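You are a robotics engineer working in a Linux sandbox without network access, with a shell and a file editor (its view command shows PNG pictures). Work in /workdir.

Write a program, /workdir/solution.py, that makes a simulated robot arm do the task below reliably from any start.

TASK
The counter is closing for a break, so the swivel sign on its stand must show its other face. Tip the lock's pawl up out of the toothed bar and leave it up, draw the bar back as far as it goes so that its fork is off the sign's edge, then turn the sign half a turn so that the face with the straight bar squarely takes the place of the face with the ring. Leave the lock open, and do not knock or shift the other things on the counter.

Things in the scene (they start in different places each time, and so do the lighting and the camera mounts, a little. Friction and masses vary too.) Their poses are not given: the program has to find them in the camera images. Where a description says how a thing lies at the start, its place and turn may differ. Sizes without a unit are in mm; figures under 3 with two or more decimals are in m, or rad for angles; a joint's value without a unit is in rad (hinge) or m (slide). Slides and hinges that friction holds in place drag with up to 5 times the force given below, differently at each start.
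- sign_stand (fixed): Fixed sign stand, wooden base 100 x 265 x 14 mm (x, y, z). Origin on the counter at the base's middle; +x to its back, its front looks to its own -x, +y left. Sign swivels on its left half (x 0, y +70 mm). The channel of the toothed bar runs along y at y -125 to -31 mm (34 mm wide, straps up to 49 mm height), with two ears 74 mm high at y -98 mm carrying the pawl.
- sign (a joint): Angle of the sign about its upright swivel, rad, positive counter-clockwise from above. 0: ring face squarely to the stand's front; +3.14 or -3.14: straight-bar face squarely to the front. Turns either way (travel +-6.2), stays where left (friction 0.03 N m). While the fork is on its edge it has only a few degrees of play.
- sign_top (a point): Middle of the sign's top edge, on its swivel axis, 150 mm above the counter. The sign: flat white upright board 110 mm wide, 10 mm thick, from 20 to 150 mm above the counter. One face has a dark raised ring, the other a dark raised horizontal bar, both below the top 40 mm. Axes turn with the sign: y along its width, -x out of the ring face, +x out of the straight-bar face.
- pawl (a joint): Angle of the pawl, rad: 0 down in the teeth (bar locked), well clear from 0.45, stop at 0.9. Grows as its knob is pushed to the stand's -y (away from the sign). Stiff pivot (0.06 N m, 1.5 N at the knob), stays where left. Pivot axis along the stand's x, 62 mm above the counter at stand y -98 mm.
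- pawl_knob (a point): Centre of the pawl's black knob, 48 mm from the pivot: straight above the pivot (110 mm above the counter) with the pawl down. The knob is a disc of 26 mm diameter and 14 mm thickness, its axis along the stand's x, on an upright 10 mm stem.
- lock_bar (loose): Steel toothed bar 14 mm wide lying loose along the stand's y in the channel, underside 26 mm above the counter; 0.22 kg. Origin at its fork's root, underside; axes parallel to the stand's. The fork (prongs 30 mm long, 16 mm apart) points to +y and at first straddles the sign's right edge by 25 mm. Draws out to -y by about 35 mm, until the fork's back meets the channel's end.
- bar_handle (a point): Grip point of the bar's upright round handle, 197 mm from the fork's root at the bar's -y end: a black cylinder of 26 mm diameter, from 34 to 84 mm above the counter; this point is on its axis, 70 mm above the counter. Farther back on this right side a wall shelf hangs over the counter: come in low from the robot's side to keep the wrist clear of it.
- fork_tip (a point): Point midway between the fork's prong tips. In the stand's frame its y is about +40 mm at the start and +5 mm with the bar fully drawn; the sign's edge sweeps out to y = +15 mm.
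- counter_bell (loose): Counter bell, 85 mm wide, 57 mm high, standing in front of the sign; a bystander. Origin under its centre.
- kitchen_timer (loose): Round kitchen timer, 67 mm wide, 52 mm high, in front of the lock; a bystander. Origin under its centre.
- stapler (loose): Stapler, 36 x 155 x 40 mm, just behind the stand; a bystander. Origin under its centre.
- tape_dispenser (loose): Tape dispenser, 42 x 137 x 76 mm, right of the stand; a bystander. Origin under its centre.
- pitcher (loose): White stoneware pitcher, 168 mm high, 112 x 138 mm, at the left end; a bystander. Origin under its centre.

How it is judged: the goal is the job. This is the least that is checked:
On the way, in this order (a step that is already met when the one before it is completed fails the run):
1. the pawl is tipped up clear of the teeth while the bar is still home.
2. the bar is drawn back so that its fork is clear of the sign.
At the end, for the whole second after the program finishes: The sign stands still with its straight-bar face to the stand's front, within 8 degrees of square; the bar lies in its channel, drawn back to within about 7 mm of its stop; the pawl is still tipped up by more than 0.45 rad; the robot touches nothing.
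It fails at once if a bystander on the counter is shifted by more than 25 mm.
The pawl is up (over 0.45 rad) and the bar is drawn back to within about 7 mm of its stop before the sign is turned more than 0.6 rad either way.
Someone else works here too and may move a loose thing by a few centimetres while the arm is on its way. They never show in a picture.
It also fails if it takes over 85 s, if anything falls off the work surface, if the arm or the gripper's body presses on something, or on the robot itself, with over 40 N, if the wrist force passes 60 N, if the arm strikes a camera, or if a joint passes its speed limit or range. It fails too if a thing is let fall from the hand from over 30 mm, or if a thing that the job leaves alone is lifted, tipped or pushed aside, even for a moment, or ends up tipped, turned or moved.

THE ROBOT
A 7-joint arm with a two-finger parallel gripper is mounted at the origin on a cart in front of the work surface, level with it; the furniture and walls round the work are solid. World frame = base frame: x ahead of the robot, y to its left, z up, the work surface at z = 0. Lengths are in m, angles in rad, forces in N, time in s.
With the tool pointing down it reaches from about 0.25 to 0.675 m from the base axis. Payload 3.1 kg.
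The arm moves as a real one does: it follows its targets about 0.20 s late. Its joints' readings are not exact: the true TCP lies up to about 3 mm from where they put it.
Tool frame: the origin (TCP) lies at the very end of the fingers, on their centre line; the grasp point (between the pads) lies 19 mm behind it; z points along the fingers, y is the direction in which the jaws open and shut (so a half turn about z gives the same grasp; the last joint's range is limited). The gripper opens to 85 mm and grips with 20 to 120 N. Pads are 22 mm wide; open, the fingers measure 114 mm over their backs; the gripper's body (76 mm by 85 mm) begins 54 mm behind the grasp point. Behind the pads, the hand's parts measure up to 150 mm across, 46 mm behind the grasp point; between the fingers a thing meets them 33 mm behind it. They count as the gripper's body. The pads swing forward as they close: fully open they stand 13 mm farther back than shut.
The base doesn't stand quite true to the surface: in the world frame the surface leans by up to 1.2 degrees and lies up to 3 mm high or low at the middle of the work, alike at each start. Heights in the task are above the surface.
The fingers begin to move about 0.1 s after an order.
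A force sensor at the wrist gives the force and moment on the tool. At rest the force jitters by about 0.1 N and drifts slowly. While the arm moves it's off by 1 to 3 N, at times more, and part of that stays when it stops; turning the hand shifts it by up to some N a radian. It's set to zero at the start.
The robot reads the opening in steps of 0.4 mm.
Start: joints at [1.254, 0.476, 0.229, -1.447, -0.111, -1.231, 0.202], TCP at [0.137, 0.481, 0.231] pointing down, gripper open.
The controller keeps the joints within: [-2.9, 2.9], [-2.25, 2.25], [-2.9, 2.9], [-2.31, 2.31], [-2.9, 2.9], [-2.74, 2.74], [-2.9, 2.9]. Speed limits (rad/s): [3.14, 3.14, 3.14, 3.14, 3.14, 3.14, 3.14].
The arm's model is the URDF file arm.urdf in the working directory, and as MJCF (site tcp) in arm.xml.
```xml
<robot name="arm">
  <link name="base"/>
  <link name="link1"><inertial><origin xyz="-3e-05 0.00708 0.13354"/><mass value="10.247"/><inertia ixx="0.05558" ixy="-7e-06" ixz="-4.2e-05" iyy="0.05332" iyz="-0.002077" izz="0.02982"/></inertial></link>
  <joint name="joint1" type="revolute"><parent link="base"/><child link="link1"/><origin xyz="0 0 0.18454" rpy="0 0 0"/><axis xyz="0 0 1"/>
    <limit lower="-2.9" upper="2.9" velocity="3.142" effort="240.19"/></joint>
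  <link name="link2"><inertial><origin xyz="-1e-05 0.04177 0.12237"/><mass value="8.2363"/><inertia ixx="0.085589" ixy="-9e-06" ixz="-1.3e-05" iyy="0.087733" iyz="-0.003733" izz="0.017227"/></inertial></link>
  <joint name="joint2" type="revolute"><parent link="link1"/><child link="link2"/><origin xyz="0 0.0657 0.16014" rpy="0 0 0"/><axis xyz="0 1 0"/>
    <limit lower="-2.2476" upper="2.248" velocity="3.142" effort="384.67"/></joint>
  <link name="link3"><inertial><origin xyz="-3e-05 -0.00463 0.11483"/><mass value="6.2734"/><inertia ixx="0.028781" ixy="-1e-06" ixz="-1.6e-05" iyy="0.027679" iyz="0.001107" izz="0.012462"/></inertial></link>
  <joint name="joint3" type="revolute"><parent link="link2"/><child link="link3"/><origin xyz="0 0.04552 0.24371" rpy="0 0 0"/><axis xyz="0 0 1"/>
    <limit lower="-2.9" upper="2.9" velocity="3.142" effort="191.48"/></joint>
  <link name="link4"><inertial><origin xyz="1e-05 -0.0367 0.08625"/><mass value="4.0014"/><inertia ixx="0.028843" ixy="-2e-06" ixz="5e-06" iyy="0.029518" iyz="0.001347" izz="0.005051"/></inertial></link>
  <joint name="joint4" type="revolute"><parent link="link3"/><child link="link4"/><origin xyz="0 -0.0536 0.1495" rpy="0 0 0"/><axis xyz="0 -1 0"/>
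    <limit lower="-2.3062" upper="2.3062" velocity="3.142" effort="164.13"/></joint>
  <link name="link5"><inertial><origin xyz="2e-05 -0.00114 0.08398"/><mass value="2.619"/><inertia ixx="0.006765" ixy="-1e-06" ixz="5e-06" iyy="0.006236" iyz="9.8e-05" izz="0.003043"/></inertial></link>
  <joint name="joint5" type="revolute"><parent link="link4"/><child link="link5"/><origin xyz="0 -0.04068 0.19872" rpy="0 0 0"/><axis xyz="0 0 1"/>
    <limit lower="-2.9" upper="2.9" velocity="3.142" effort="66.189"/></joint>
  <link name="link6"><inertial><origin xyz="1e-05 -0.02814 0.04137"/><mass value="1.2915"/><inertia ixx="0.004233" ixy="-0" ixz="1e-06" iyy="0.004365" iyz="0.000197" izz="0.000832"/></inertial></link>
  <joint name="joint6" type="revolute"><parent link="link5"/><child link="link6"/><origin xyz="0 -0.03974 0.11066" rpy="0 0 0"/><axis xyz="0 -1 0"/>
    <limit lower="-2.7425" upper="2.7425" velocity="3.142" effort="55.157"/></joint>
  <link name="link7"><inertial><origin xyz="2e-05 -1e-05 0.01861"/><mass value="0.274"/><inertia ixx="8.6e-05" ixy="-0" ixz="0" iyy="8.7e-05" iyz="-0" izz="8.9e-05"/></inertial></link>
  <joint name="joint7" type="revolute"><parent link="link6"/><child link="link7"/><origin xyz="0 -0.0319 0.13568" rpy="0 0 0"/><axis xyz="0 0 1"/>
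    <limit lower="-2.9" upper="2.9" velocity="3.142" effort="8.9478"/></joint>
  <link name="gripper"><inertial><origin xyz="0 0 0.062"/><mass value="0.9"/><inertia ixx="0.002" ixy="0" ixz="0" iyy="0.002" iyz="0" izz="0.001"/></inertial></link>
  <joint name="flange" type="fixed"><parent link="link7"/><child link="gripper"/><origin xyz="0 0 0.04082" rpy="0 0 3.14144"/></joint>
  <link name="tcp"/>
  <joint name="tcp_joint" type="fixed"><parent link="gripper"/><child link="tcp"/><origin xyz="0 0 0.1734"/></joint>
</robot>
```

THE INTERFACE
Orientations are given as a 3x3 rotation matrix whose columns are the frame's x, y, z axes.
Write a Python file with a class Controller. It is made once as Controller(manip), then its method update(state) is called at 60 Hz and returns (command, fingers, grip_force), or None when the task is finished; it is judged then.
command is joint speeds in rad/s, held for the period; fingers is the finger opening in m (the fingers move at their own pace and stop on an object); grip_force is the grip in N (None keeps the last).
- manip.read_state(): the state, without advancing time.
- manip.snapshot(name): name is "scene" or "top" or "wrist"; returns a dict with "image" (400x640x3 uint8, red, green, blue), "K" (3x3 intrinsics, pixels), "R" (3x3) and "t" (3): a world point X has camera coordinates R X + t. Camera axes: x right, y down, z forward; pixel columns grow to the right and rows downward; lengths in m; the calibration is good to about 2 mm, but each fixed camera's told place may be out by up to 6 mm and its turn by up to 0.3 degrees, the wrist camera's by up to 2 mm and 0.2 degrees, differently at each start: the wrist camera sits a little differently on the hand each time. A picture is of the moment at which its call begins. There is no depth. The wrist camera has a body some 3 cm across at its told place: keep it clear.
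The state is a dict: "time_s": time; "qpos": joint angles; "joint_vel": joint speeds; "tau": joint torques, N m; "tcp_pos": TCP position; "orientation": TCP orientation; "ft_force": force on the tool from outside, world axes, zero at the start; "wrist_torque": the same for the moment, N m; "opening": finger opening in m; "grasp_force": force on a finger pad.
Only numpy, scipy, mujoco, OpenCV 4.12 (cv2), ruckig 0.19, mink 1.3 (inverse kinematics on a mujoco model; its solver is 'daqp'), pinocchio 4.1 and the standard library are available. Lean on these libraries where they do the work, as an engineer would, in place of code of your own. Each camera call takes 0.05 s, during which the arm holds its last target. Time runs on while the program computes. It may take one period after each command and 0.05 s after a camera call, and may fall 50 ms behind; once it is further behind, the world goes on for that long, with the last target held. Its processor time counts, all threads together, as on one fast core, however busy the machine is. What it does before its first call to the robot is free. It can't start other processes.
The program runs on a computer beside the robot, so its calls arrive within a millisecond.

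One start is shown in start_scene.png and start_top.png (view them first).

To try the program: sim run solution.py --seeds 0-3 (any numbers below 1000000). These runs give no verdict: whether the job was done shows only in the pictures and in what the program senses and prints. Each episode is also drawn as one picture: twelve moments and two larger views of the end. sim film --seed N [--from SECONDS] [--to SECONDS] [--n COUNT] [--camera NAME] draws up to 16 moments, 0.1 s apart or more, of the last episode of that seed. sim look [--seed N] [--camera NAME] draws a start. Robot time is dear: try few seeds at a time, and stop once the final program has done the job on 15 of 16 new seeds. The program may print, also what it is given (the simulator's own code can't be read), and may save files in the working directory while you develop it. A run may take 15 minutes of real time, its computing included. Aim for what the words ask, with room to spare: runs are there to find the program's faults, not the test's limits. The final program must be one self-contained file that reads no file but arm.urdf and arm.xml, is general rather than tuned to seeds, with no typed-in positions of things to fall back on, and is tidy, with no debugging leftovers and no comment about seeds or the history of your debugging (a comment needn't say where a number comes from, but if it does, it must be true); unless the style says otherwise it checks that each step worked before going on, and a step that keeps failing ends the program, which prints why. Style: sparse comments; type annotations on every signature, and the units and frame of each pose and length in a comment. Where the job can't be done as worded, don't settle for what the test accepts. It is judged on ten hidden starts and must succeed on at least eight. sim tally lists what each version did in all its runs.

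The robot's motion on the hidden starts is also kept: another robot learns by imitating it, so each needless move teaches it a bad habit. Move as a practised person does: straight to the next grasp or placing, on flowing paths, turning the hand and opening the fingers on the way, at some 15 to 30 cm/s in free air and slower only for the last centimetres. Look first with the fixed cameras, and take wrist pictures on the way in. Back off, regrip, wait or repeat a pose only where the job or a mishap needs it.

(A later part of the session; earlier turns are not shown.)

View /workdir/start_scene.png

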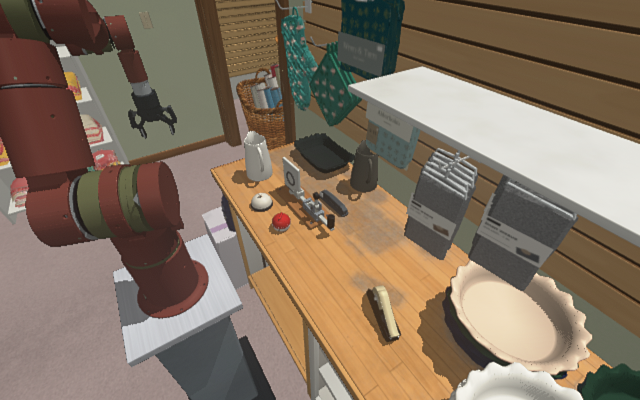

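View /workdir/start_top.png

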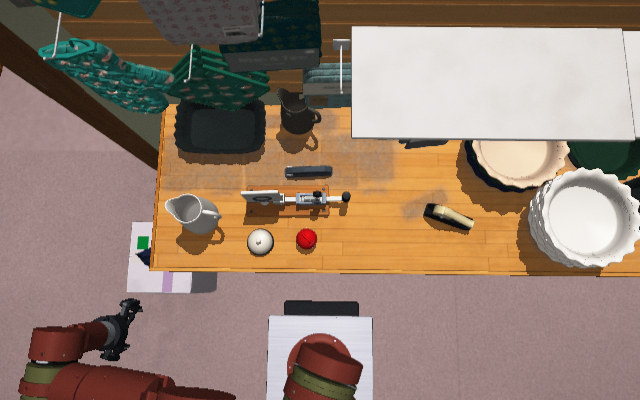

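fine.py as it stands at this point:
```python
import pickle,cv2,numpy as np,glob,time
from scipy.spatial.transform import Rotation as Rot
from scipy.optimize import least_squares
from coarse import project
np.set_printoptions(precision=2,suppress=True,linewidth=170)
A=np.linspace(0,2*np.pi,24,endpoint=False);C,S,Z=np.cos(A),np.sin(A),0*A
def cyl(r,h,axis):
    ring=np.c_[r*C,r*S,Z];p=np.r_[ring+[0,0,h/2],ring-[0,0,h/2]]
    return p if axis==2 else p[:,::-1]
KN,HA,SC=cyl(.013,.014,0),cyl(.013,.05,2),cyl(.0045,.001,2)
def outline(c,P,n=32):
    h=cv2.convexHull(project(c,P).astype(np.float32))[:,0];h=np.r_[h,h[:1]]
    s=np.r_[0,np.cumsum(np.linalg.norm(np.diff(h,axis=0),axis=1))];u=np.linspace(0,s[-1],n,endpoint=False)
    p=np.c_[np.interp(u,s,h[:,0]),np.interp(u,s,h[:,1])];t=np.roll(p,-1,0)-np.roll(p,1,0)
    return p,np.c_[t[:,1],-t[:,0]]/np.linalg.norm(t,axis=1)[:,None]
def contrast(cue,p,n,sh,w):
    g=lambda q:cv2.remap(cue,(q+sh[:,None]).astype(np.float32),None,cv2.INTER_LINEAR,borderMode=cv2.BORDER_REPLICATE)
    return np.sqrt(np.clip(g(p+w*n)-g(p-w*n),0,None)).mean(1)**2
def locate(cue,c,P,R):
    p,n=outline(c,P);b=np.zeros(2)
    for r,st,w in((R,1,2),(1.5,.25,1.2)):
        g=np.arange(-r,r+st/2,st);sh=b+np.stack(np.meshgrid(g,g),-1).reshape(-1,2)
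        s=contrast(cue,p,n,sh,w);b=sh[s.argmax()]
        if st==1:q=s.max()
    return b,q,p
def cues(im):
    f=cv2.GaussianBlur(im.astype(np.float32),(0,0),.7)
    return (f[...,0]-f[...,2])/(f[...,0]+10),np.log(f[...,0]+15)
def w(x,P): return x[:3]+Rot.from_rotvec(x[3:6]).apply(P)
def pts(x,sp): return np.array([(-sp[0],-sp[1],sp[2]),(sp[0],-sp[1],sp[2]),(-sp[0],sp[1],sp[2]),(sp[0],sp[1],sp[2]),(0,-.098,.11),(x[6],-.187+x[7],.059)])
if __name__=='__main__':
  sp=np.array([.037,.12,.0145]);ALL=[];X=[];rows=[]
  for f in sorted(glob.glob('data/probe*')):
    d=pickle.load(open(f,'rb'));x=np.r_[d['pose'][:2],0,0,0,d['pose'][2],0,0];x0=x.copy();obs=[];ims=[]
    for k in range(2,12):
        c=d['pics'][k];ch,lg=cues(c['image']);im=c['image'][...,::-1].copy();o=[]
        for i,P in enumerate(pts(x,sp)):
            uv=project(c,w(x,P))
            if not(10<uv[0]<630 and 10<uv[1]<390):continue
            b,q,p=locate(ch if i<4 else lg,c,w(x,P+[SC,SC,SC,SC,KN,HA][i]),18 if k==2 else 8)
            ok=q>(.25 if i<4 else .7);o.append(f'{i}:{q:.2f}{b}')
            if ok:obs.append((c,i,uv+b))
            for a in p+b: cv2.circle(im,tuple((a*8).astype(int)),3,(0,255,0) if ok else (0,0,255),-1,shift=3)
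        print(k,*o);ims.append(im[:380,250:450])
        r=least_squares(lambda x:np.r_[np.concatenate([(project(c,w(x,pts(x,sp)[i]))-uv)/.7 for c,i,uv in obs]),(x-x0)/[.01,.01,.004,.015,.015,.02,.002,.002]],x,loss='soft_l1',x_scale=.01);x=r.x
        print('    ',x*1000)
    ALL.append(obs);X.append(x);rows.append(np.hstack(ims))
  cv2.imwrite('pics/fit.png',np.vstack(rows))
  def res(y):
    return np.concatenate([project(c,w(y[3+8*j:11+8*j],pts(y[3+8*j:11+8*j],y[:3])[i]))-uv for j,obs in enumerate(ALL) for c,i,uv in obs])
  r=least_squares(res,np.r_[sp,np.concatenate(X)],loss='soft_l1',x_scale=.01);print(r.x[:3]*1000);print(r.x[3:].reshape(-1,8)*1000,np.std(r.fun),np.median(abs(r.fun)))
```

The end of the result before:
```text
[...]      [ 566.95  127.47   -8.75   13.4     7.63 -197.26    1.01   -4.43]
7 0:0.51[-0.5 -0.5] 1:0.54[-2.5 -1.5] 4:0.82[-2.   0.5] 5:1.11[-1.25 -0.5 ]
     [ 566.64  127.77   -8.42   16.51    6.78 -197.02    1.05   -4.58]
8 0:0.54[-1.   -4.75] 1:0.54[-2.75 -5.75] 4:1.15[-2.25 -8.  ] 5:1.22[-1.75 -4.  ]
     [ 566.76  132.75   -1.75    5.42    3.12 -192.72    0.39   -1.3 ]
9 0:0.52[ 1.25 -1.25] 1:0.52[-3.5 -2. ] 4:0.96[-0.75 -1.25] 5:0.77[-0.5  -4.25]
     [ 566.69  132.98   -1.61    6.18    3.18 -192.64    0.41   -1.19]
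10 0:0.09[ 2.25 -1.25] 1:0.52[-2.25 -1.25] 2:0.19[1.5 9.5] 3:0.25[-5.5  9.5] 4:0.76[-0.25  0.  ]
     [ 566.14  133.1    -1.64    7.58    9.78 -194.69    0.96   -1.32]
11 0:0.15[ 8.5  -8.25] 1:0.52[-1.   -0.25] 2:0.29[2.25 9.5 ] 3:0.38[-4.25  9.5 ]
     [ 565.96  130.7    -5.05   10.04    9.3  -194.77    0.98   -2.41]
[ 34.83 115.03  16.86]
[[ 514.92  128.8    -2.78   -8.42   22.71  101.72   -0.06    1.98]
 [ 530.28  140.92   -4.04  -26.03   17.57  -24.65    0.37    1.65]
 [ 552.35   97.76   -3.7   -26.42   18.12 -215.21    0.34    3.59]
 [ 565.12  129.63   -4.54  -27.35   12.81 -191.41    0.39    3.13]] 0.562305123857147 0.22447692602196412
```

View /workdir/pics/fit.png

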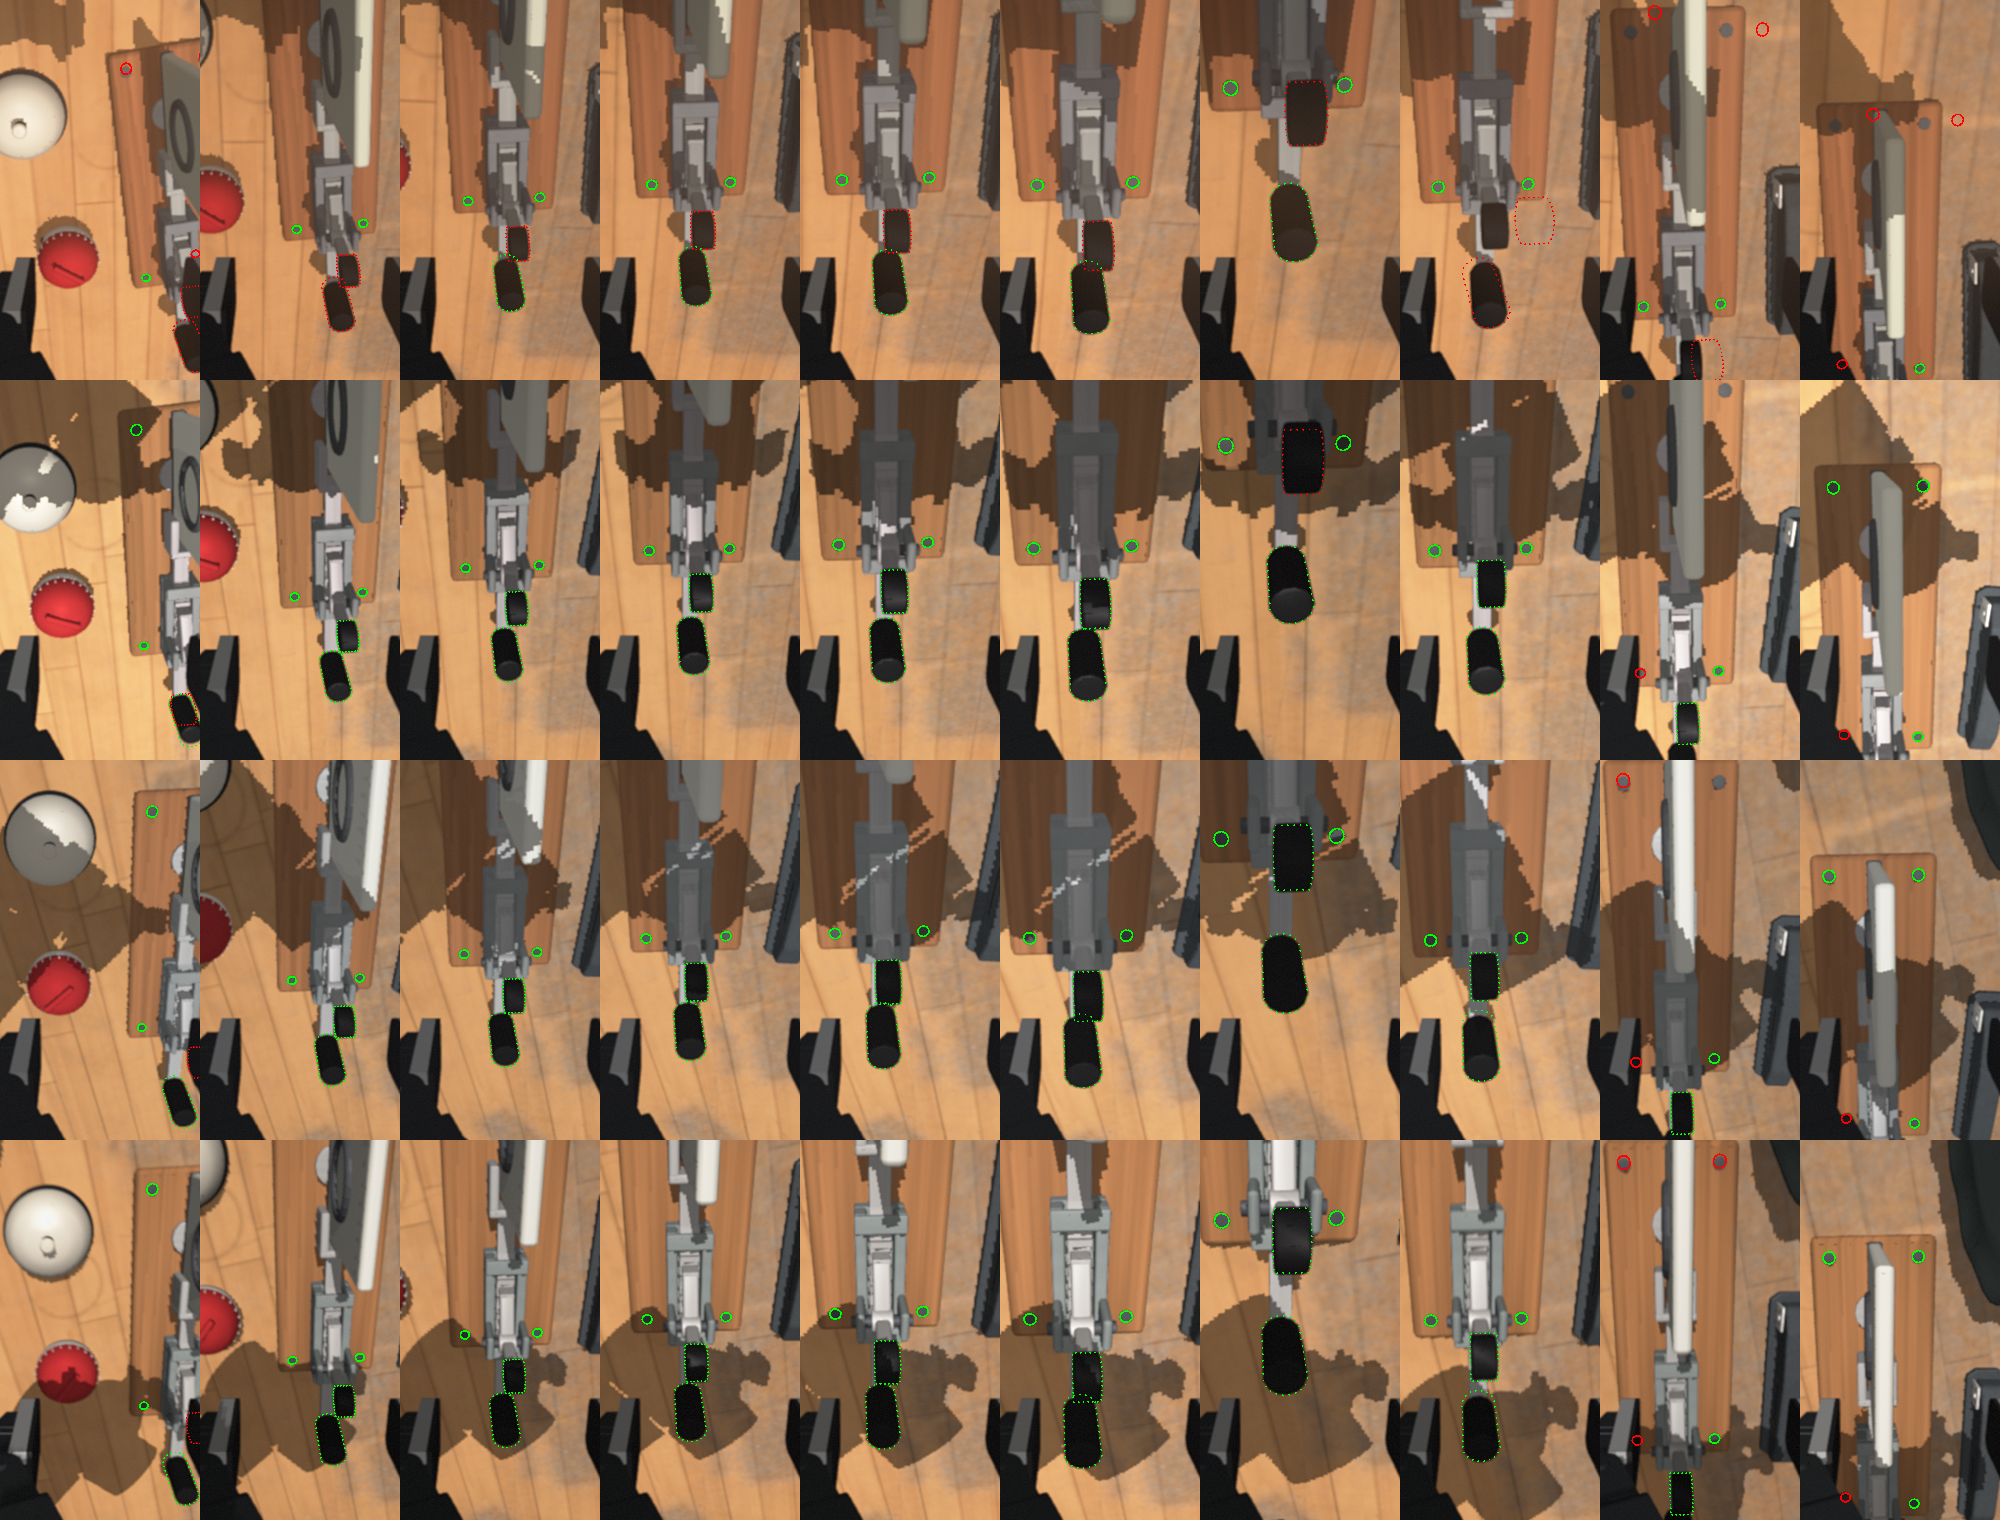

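```bash
cd /workdir; sed -i 's/sp=np.array(\[.037,.12,.0145\])/sp=np.array([.035,.115,.015])/; s/ok=q>(.25 if i<4 else .7)/ok=q>(.3 if i<4 else .45) and not(k==2 and i>3)/; s/18 if k==2 else 8/20 if k==2 else 12/' fine.py; cat >> fine.py <<'E'
  i=0
  for obs in ALL[:2]:
    for c,k,uv in obs: print(k,r.fun[i:i+2],end=' ');i+=2
    print()
E
python fine.py
```

```text
2 0:0.41[ 2.75 10.75] 1:0.10[-10.75  -5.  ] 2:0.39[-1.  17.5] 3:0.39[-3.5 16.5] 4:0.11[-15.25  21.5 ] 5:0.36[4.   4.75]
     [515.36 129.75  -0.6   -8.39   2.98 106.1    0.     0.  ]
3 0:0.41[-0.25  0.5 ] 1:0.43[-0.75  0.25] 4:0.61[ 0.5 -2.5] 5:0.73[-0.5 -4.5]
     [515.75 128.75  -3.42 -21.82   9.76 101.29  -0.21   5.59]
4 0:0.41[-0.5  1. ] 1:0.41[-0.5  0.5] 4:0.59[-0.25 -0.5 ] 5:0.71[0.   0.25]
     [515.76 128.46  -3.89 -27.67  10.38  99.33   0.01   5.87]
5 0:0.41[-0.25  0.75] 1:0.42[-0.5   0.25] 4:0.58[-0.25 -0.25] 5:0.71[0.   0.25]
     [515.73 128.32  -4.06 -30.05  10.76  98.55   0.13   5.96]
6 0:0.42[-0.25  0.75] 1:0.42[-0.5  0. ] 4:0.55[-0.5  -0.25] 5:0.68[0.25 0.25]
     [515.68 128.24  -4.16 -31.38  10.77  98.23   0.29   5.97]
7 0:0.42[0.  0.5] 1:0.42[-0.25 -0.25] 4:0.53[ 0.   -0.25] 5:0.65[ 0.25 -0.25]
     [515.65 128.15  -4.31 -31.77  11.23  98.28   0.34   6.02]
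8 0:0.41[-0.75  0.5 ] 1:0.39[-1.25 -0.5 ] 4:0.55[-1.5  -1.25] 5:0.53[-0.75  1.  ]
     [515.51 128.25  -4.24 -33.36  11.06  98.21   0.35   5.92]
9 0:0.43[0.   0.25] 1:0.41[-0.25 -0.5 ] 4:0.72[-0.25 -1.  ] 5:0.73[ 0.25 -0.25]
     [515.46 128.28  -4.27 -34.08  10.99  98.39   0.39   5.99]
10 0:0.51[1.   0.25] 1:0.46[ 0.75 -0.5 ] 2:0.34[-2.   -0.75] 3:0.39[-0.5 -1.5] 4:0.69[0.5 0. ]
     [515.15 128.62  -3.7  -33.51  11.03 101.07   0.15   6.09]
11 0:0.13[-2.25 -6.5 ] 1:0.50[ 1.   -0.25] 2:0.30[-0.25  1.  ] 3:0.41[1.  0.5]
     [515.22 128.53  -3.84 -32.9   10.8  100.92   0.14   6.01]
2 0:0.49[0.   1.25] 1:0.12[1.25 0.  ] 2:0.45[-4.    1.25] 3:0.26[-4.75 -0.25] 4:0.77[-20.   21.5] 5:0.93[1.5 0. ]
     [530.64 141.86   0.91  -3.33   0.41 -18.8    0.     0.  ]
3 0:0.49[-0.25  0.25] 1:0.47[-0.75  0.  ] 4:0.97[ 0.75 -3.75] 5:0.89[0.5 0.5]
     [531.04 140.23  -3.98 -31.02   9.86 -24.16   0.41  -0.45]
4 0:0.49[-0.5  0.5] 1:0.48[-0.75  0.  ] 4:0.99[-0.25 -0.75] 5:0.93[ 0.  -0.5]
     [530.93 140.03  -4.52 -35.1   11.59 -25.63   0.63  -0.01]
5 0:0.49[-0.25  0.5 ] 1:0.48[-0.5  -0.25] 4:1.02[ 0.   -0.25] 5:0.92[ 0.  -0.5]
     [530.82 139.99  -4.63 -35.93  13.03 -25.94   0.7    0.23]
6 0:0.50[-0.25  0.25] 1:0.49[-0.25 -0.25] 4:1.01[-0.25 -0.25] 5:0.86[ 0.25 -0.5 ]
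     [530.74 140.01  -4.65 -36.38  13.32 -25.91   0.8    0.4 ]
7 0:0.50[0.   0.25] 1:0.49[-0.25 -0.5 ] 4:0.83[-0.25  0.  ] 5:0.75[ 0.25 -6.5 ]
     [530.68 139.96  -4.76 -35.65  13.47 -25.55   0.85   0.57]
8 0:0.51[-0.75  0.  ] 1:0.46[-1.   -0.75] 4:0.73[-1.5  -1.25] 5:0.68[-1.   -0.75]
     [530.43 140.33  -4.24 -37.48  13.28 -24.69   0.75   1.01]
9 0:0.50[0.   0.25] 1:0.48[-0.5  -0.25] 4:0.98[ 0.25 -0.5 ] 5:0.74[ 0.25 -1.5 ]
     [530.36 140.31  -4.31 -37.79  13.96 -24.42   0.76   1.16]
10 0:0.22[0.75 0.  ] 1:0.48[ 0.5  -0.25] 2:0.44[-1.5  -1.25] 3:0.50[ 0.25 -1.75] 4:0.76[0.75 0.25]
     [530.19 140.75  -3.57 -36.59  14.13 -22.97   0.62   1.22]
11 0:0.15[ 2.5 -3.5] 1:0.49[ 1.   -0.25] 2:0.44[0.   0.75] 3:0.47[1.   0.25]
     [530.29 140.68  -3.68 -36.37  13.77 -23.44   0.64   1.18]
2 0:0.49[-3.75  6.5 ] 1:0.12[0.25 1.75] 2:0.50[-9.25  9.5 ] 3:0.12[-11.   8.] 4:0.25[ -5.5 -21.5] 5:0.96[-2.25  2.75]
     [ 552.7    98.66    1.09   -3.4     0.72 -210.54    0.      0.  ]
3 0:0.49[-0.25  0.5 ] 1:0.46[-0.5  0. ] 4:1.01[ 0.75 -3.75] 5:0.88[ 0.5  -0.75]
     [ 553.     96.96   -3.73  -29.27   11.03 -216.51    0.4     0.89]
4 0:0.49[-0.5   0.75] 1:0.50[-0.5   0.25] 4:0.94[ 0.5  -0.25] 5:0.88[0. 0.]
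     [ 552.84   96.81   -3.97  -32.25   15.32 -217.88    0.47    1.19]
5 0:0.50[-0.25  0.5 ] 1:0.49[-0.5  0. ] 4:0.94[ 0.25 -0.75] 5:0.86[-0.25 -5.25]
     [ 552.76   96.71   -4.27  -34.84   17.56 -218.68    0.43    1.84]
6 0:0.50[0.   0.25] 1:0.47[-0.25 -0.25] 4:0.88[-0.25  0.  ] 5:0.81[ 0.25 -5.5 ]
     [ 552.71   96.69   -4.33  -34.44   17.53 -218.54    0.46    4.14]
7 0:0.49[0.25 0.25] 1:0.47[ 0.   -0.25] 4:0.81[0. 0.] 5:0.77[ 0.5 -4. ]
     [ 552.69   96.58   -4.5   -33.83   17.44 -218.27    0.48    6.7 ]
8 0:0.47[-0.75  0.25] 1:0.49[-1.25 -0.75] 4:0.80[-1.25 -1.  ] 5:0.65[-1.5 -0.5]
     [ 552.52   96.92   -4.1   -35.52   17.63 -217.6     0.35    7.06]
9 0:0.47[0.   0.25] 1:0.47[-0.25 -0.25] 4:0.90[-1.   -0.25] 5:0.74[ 0.5  -0.25]
     [ 552.46   96.93   -4.12  -35.77   17.15 -217.13    0.44    7.11]
10 0:0.10[0.25 1.5 ] 1:0.46[ 0.5  -0.25] 2:0.51[-1.75 -0.5 ] 3:0.50[-0.25 -1.5 ] 4:0.83[1.   0.25]
     [ 552.25   97.32   -3.56  -34.89   17.58 -214.67    0.23    7.15]
11 0:0.18[ 8.25 -7.  ] 1:0.51[ 1.25 -0.25] 2:0.52[0. 1.] 3:0.51[1.  0.5]
     [ 552.33   97.21   -3.71  -34.59   17.24 -215.14    0.24    7.11]
2 0:0.47[-3.    7.75] 1:0.13[-2.25  5.75] 2:0.48[-8.5 12.5] 3:0.10[-10.25  11.  ] 4:0.36[ -8.25 -16.75] 5:0.91[-2.75  2.5 ]
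     [ 566.    129.49    0.41   -1.67    0.22 -186.44    0.      0.  ]
3 0:0.51[-0.5   0.25] 1:0.48[-1.   -0.25] 4:0.89[ 0.  -4.5] 5:0.82[ 0.5  -0.75]
     [ 566.34  127.5    -5.46  -31.11    8.4  -194.29    0.86    0.62]
4 0:0.49[-0.75  0.5 ] 1:0.53[-0.75 -0.25] 4:0.87[-0.25 -0.75] 5:0.78[-0.75 -4.5 ]
     [ 566.14  127.43   -5.93  -34.85   11.17 -196.02    0.72    1.9 ]
5 0:0.51[-0.5  0. ] 1:0.53[-0.75 -0.75] 4:0.85[-0.75 -0.75] 5:0.76[-0.75  1.25]
     [ 565.99  127.71   -5.81  -36.36   11.66 -196.4     0.66    1.08]
6 0:0.51[-0.5   0.25] 1:0.54[-0.75 -0.75] 4:0.81[-0.75 -0.25] 5:0.79[-0.75 -5.75]
     [ 565.81  128.     -5.55  -36.51   12.03 -195.99    0.53    2.67]
7 0:0.51[-0.5  0. ] 1:0.54[-0.75 -0.75] 4:0.73[-1.    0.25] 5:0.80[ 0.   -5.25]
     [ 565.62  128.15   -5.41  -34.9    12.04 -195.3     0.57    5.98]
8 0:0.55[-1.  0.] 1:0.54[-1.5 -1. ] 4:0.95[-1.25 -1.  ] 5:0.62[-1.25 -0.5 ]
     [ 565.29  128.69   -4.79  -36.3    12.38 -193.46    0.41    6.35]
9 0:0.52[ 0. -1.] 1:0.51[-0.5 -1.5] 4:0.89[-0.5  -2.25] 5:0.70[-0.5 -1.5]
     [ 565.26  128.82   -4.75  -35.98   12.2  -193.28    0.37    6.46]
10 0:0.10[ -1.25 -12.75] 1:0.52[ 0.25 -1.5 ] 2:0.54[-2. -2.] 3:0.52[-0.5  -2.75] 4:0.73[-0.25 -0.25]
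     [ 564.99  129.57   -3.73  -34.8    12.05 -189.97    0.14    6.49]
11 0:0.15[ 6.5  -8.75] 1:0.50[ 0.5  -0.75] 2:0.56[0. 1.] 3:0.54[1.  0.5]
     [ 565.04  129.36   -4.04  -33.98   11.8  -190.39    0.16    6.37]
[ 34.79 114.86  17.51]
[[ 514.93  129.03   -3.94  -22.07   13.7   101.75    0.27    4.35]
 [ 530.09  141.09   -4.02  -26.89   16.04  -22.95    0.78   -0.13]
 [ 552.23   97.66   -3.98  -24.41   18.28 -214.6     0.35    5.67]
 [ 565.01  130.     -4.02  -23.84   12.8  -190.19    0.27    5.04]] 0.8074864849650895 0.26243571092717843
0 [-0.4   0.65] 2 [-0.09  0.05] 3 [-0.66  0.35] 0 [-0.2  0.2] 1 [-0.16  0.3 ] 4 [-0.54  0.05] 5 [-0.    0.64] 0 [ 0.08 -0.27] 1 [-0.03  0.06] 4 [-0.23 -0.3 ] 5 [-0.05  0.07] 0 [-0.03 -0.28] 1 [ 0.13 -0.06] 4 [-0.13 -0.3 ] 5 [ 0.01 -0.06] 0 [ 0.03 -0.39] 1 [ 0.23 -0.  ] 4 [ 0.17 -0.27] 5 [-0.19 -0.2 ] 0 [-0.13 -0.16] 1 [0.11 0.18] 4 [-0.22 -0.31] 5 [-0.26  0.11] 0 [ 0.56 -0.89] 1 [ 1.25 -0.36] 4 [1.14 1.08] 5 [ 0.62 -0.5 ] 0 [ 0.1  -0.19] 1 [0.27 0.19] 4 [0.26 0.96] 5 [-0.16  0.29] 0 [-0.86  0.09] 1 [-0.76  0.52] 2 [ 0.84 -0.17] 3 [0.05 0.24] 4 [-0.44 -0.18] 1 [-1.13  0.52] 2 [ 0.01 -0.55] 3 [-0.85 -0.15] 
0 [-0.38  0.45] 2 [-0.34 -0.29] 0 [-0.18  0.24] 1 [-0.23  0.2 ] 4 [-0.3  -0.22] 5 [-0.16 -1.3 ] 0 [ 0.   -0.13] 1 [0.17 0.07] 4 [-0.02 -0.  ] 5 [-0.05 -0.8 ] 0 [-0.11 -0.25] 1 [0.15 0.13] 4 [-0.19 -0.14] 5 [-0.   -0.65] 0 [-0.08 -0.05] 1 [0.02 0.07] 4 [ 0.01 -0.09] 5 [-0.23 -0.57] 0 [-0.3  0. ] 1 [0.11 0.35] 4 [ 0.05 -0.31] 5 [-0.31  5.45] 0 [ 0.32 -0.73] 1 [ 1.05 -0.39] 4 [1.3  0.84] 5 [0.83 0.14] 0 [ 0.02 -0.25] 1 [ 0.44 -0.01] 4 [-0.12  0.55] 5 [-0.15  1.19] 1 [-0.55  0.35] 2 [ 0.83 -0.06] 3 [-0.23  0.3 ] 4 [-0.67 -0.4 ] 1 [-1.14  0.57] 2 [-0.05 -0.52] 3 [-0.76 -0.05]
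```

```bash
cd /workdir; cat >> fine.py <<'E'
  print()
  for obs in ALL:
    T=[]
    for i in range(6):
        o=[(c,uv) for c,k,uv in obs if k==i]
        if len(o)<2: T.append([np.nan]*3);continue
        T.append(least_squares(lambda p:np.concatenate([project(c,p)-uv for c,uv in o]),[.5,.1,.02],loss='soft_l1',f_scale=.5,x_scale=.01).x)
    T=np.array(T);o=(T[0]+T[1])/2;e=T[2]-T[0];R=Rot.from_euler('z',np.arctan2(-e[0],e[1])).as_matrix()
    print(o*1000);print((T-o*[1,1,0])@R*1000)
  cv2.imwrite('pics/fit.png',cv2.resize(np.vstack([r[130:350,400:1400] for r in rows]),None,fx=2,fy=2))
E
python fine.py | tail -28
```

View /workdir/pics/fit.png

```text
[527.02  14.38  14.61]
[[-34.91   0.02  15.37]
 [ 34.91  -0.02  13.86]
 [-34.91 230.41  12.58]
 [ 35.11 230.59  11.27]
 [  1.12  20.76 109.65]
 [  0.89 -67.45  57.42]]
[527.86  26.1   15.29]
[[-34.89   0.09  16.16]
 [ 34.89  -0.09  14.42]
 [-34.89 230.18  12.79]
 [ 34.97 230.35  11.03]
 [  1.25  20.7  109.67]
 [  1.13 -68.78  62.27]]
[528.1  -14.74  15.35]
[[-34.92  -0.02  15.99]
 [ 34.92   0.02  14.72]
 [-34.92 230.01  12.05]
 [ 34.81 230.3   11.88]
 [  1.27  20.67 109.74]
 [  0.93 -64.19  60.29]]
[543.72  17.09  15.51]
[[-34.78   0.79  17.65]
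 [ 34.78  -0.79  13.38]
 [-34.78 230.08  16.12]
 [ 34.37 230.45  14.33]
 [  0.64  20.06 108.91]
 [  0.34 -64.31  60.96]]
```

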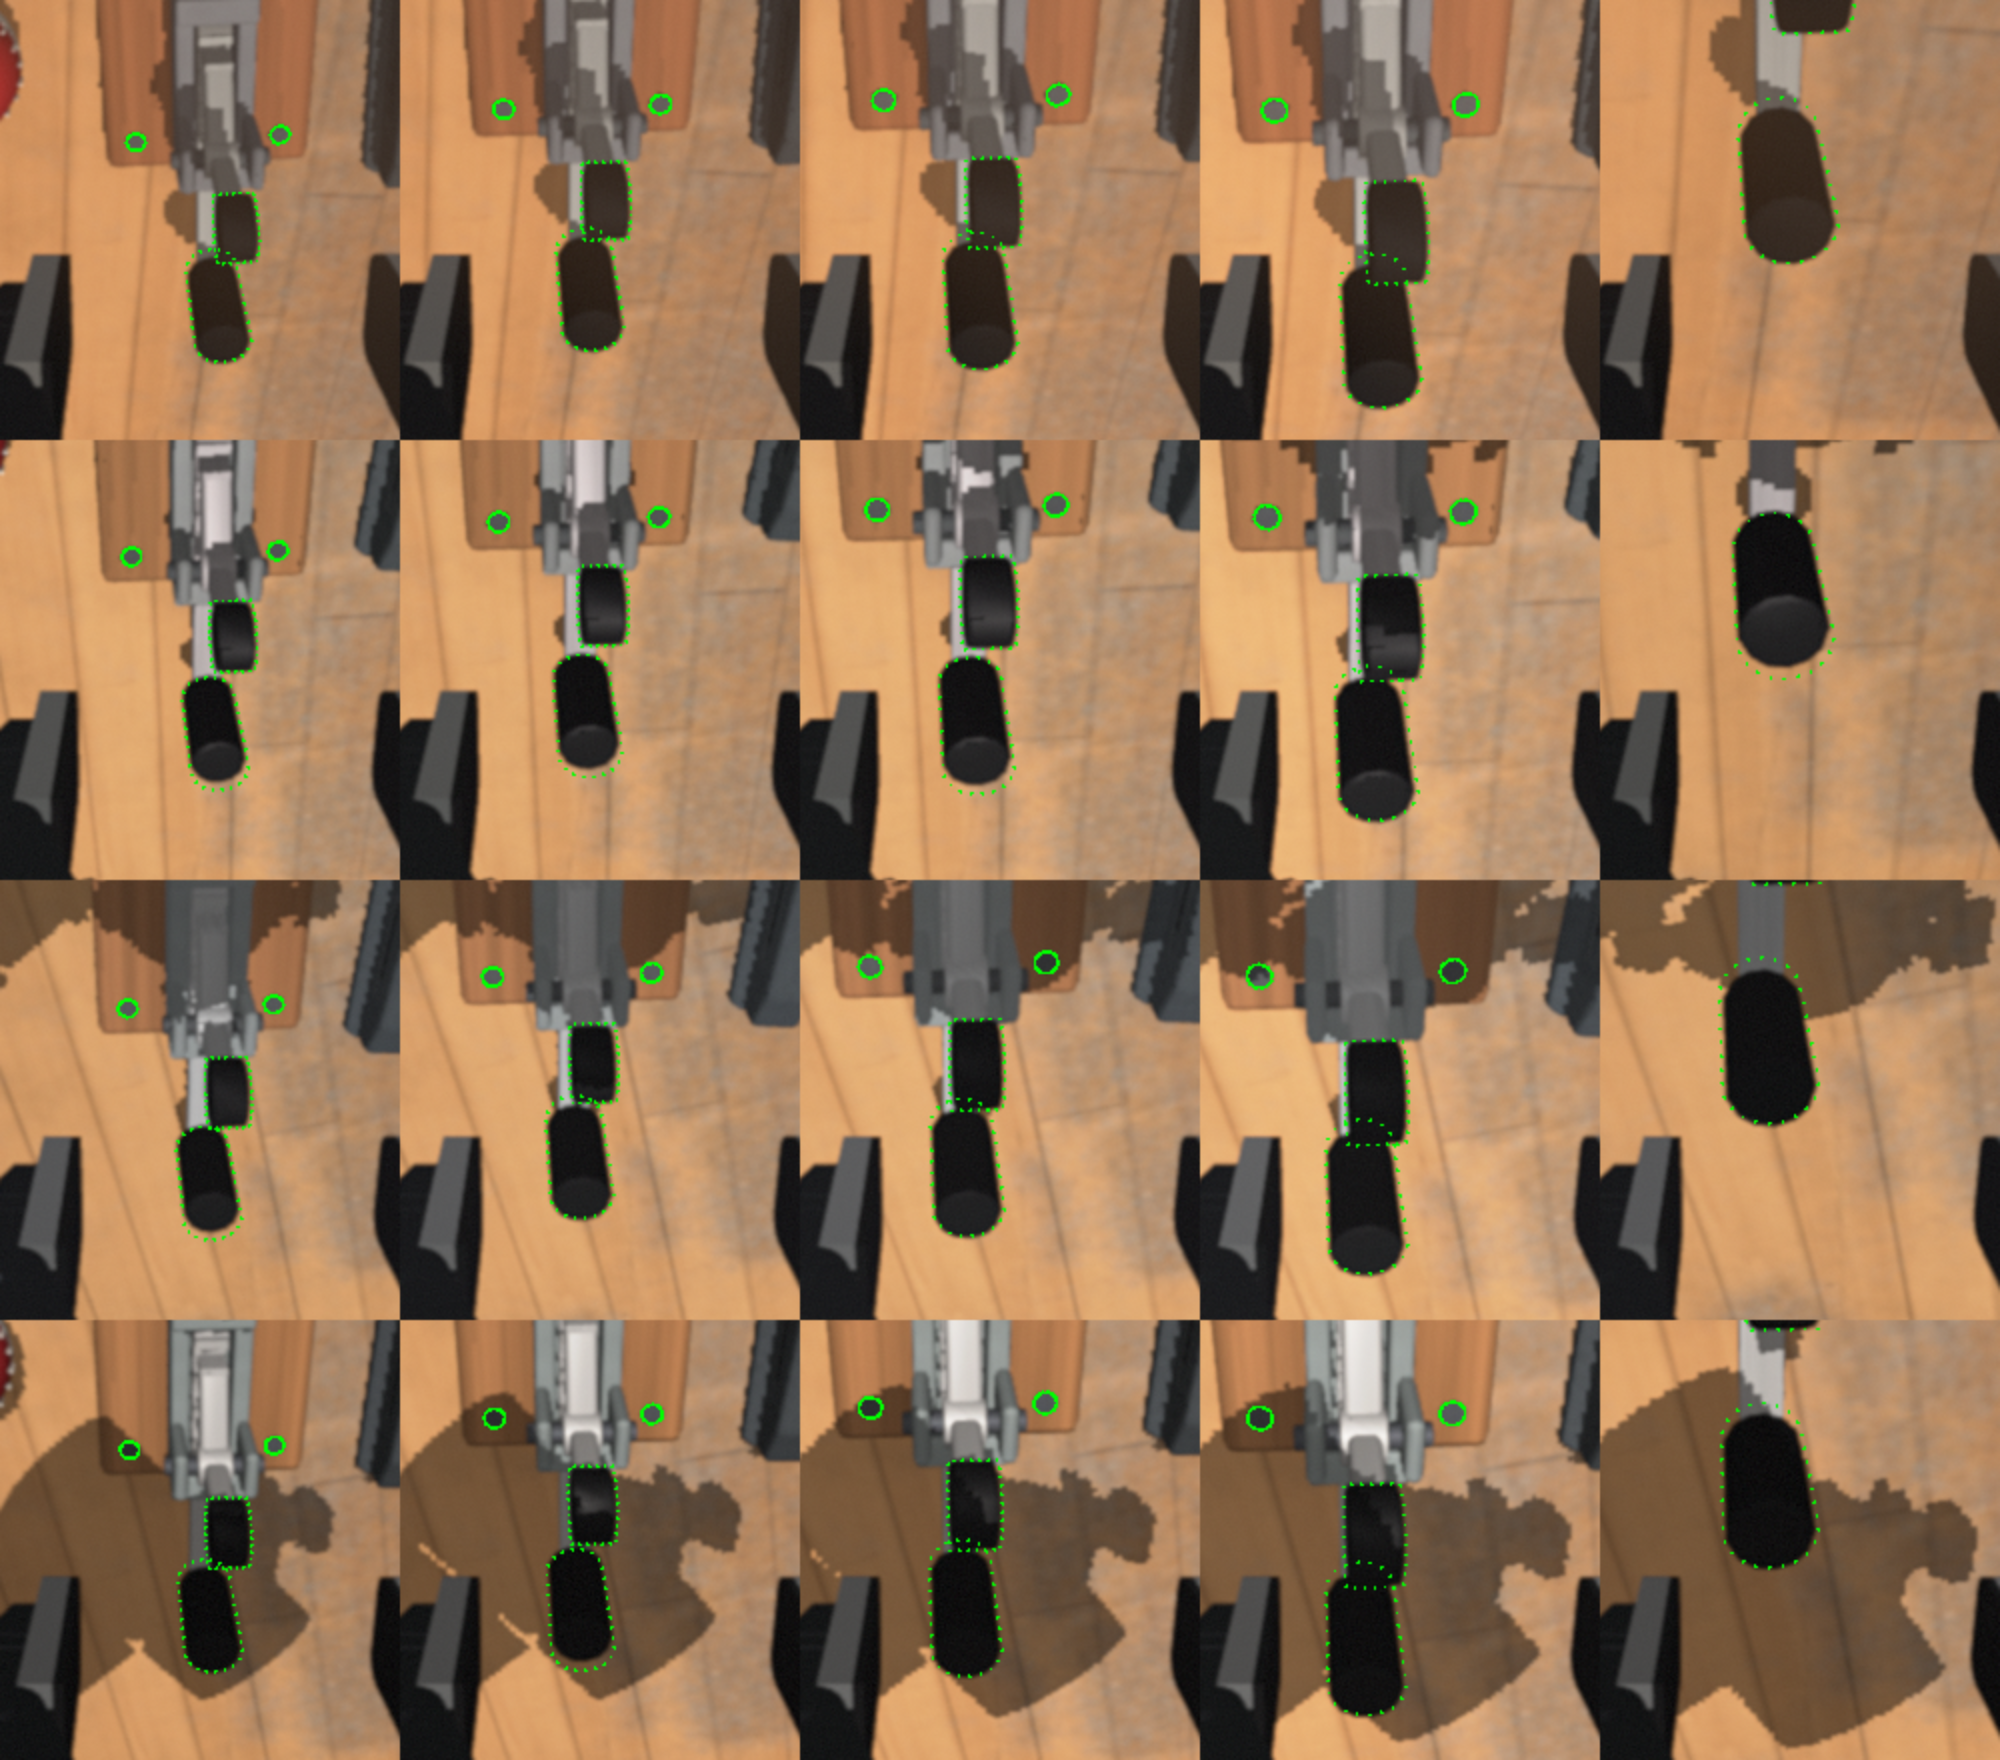

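```bash
cd /workdir; python - <<'E'
s=open('fine.py').read()
s=s.replace("cyl(.013,.05,2)","np.r_[cyl(.013,.043,2),cyl(.0105,.049,2)]")
s=s.replace("(-sp[0],-sp[1],sp[2]),(sp[0],-sp[1],sp[2]),(-sp[0],sp[1],sp[2]),(sp[0],sp[1],sp[2])","(-.035,-sp[0],sp[2]),(.035,-sp[0],sp[2]),(-.035,sp[1],sp[2]),(.035,sp[1],sp[2])").replace("[.035,.115,.015]","[.118,.112,.0145]")
s+='''
  rows=[]
  for f,x in list(zip(sorted(glob.glob('data/probe*')),r.x[3:].reshape(-1,8)))[2:]:
    d=pickle.load(open(f,'rb'))
    for k,mode in((11,150),(11,14),(6,14),(6,49),(1,None)):
        c=d['pics'][k];Y,Xx=np.meshgrid(np.arange(150,-150,-1/6),np.arange(-20,20,1/6) if mode!=14 else np.arange(-55,-15,1/6))
        P=np.stack([Xx,Y,0*Y+mode],-1) if mode else np.stack([0*Y-5,Y,Xx+135],-1)
        im=cv2.remap(c['image'][...,::-1].copy(),project(c,w(x,P.reshape(-1,3)/1000)).reshape(*Y.shape,2).astype(np.float32),None,cv2.INTER_CUBIC)
        for y in (132.5,125,15,-31,-125,-132.5): im[::6,int((150-y)*6)]=(0,255,0);im[1::6,int((150-y)*6)]=(0,255,0)
        im[[90,150],::8]=(255,0,0)
        rows.append(im[20:220])
  cv2.imwrite('pics/fit.png',np.vstack(rows))
'''
open('fine.py','w').write(s)
E
python fine.py | tail -36 | cut -c1-200
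```

View /workdir/pics/fit.png

```text
[118.11 112.48  14.54]
[[ 514.71  131.66   -1.04   -9.96   11.01  102.81    0.31    0.19]
 [ 530.24  143.7    -1.19  -10.97   13.45  -21.93    0.31   -0.12]
 [ 552.85  100.22   -1.13  -10.24   14.   -213.59    0.22    1.07]
 [ 565.55  132.47   -1.43   -9.87    9.74 -189.56    0.28    0.67]] 0.4403553142221523 0.2249416940470752
0 [-0.8   0.32] 2 [-0.22  0.42] 3 [-0.1   0.71] 0 [-0.23  0.02] 1 [-0.05  0.21] 4 [-0.19  0.4 ] 5 [-0.27  0.18] 0 [-0.23 -0.33] 1 [-0.01  0.13] 4 [-0.13 -0.09] 5 [ 0.04 -0.1 ] 0 [-0.05 -0.44] 1 [0.09 
0 [-0.73  0.2 ] 2 [-0.33  0.08] 0 [-0.37 -0.15] 1 [-0.28  0.07] 4 [0.01 0.03] 5 [-0.06 -0.06] 0 [-0.11 -0.24] 1 [ 0.15 -0.16] 4 [0.12 0.43] 5 [-0.01 -0.3 ] 0 [-0.15 -0.35] 1 [ 0.12 -0.05] 4 [-0.33 -0.

[527.02  14.34  14.62]
[[-34.86   0.    15.32]
 [ 34.86  -0.    13.93]
 [-34.86 230.5   12.6 ]
 [ 35.17 230.65  11.26]
 [  1.01  21.31 110.36]
 [  0.78 -67.93  60.1 ]]
[527.84  26.09  15.28]
[[-34.85   0.02  15.98]
 [ 34.85  -0.02  14.57]
 [-34.85 230.16  12.56]
 [ 34.86 230.36  11.68]
 [  1.3   20.83 109.83]
 [  0.89 -68.17  60.65]]
[528.09 -14.77  15.31]
[[-34.95  -0.04  15.97]
 [ 34.95   0.04  14.65]
 [-34.95 230.1   11.77]
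 [ 34.86 230.32  11.11]
 [  1.2   20.87 109.96]
 [  0.76 -66.3   61.51]]
[543.71  17.07  15.43]
[[-34.79   0.77  17.53]
 [ 34.79  -0.77  13.34]
 [-34.79 230.07  15.68]
 [ 34.27 230.46  15.06]
 [  0.68  20.01 108.57]
 [  0.45 -67.34  60.63]]
```

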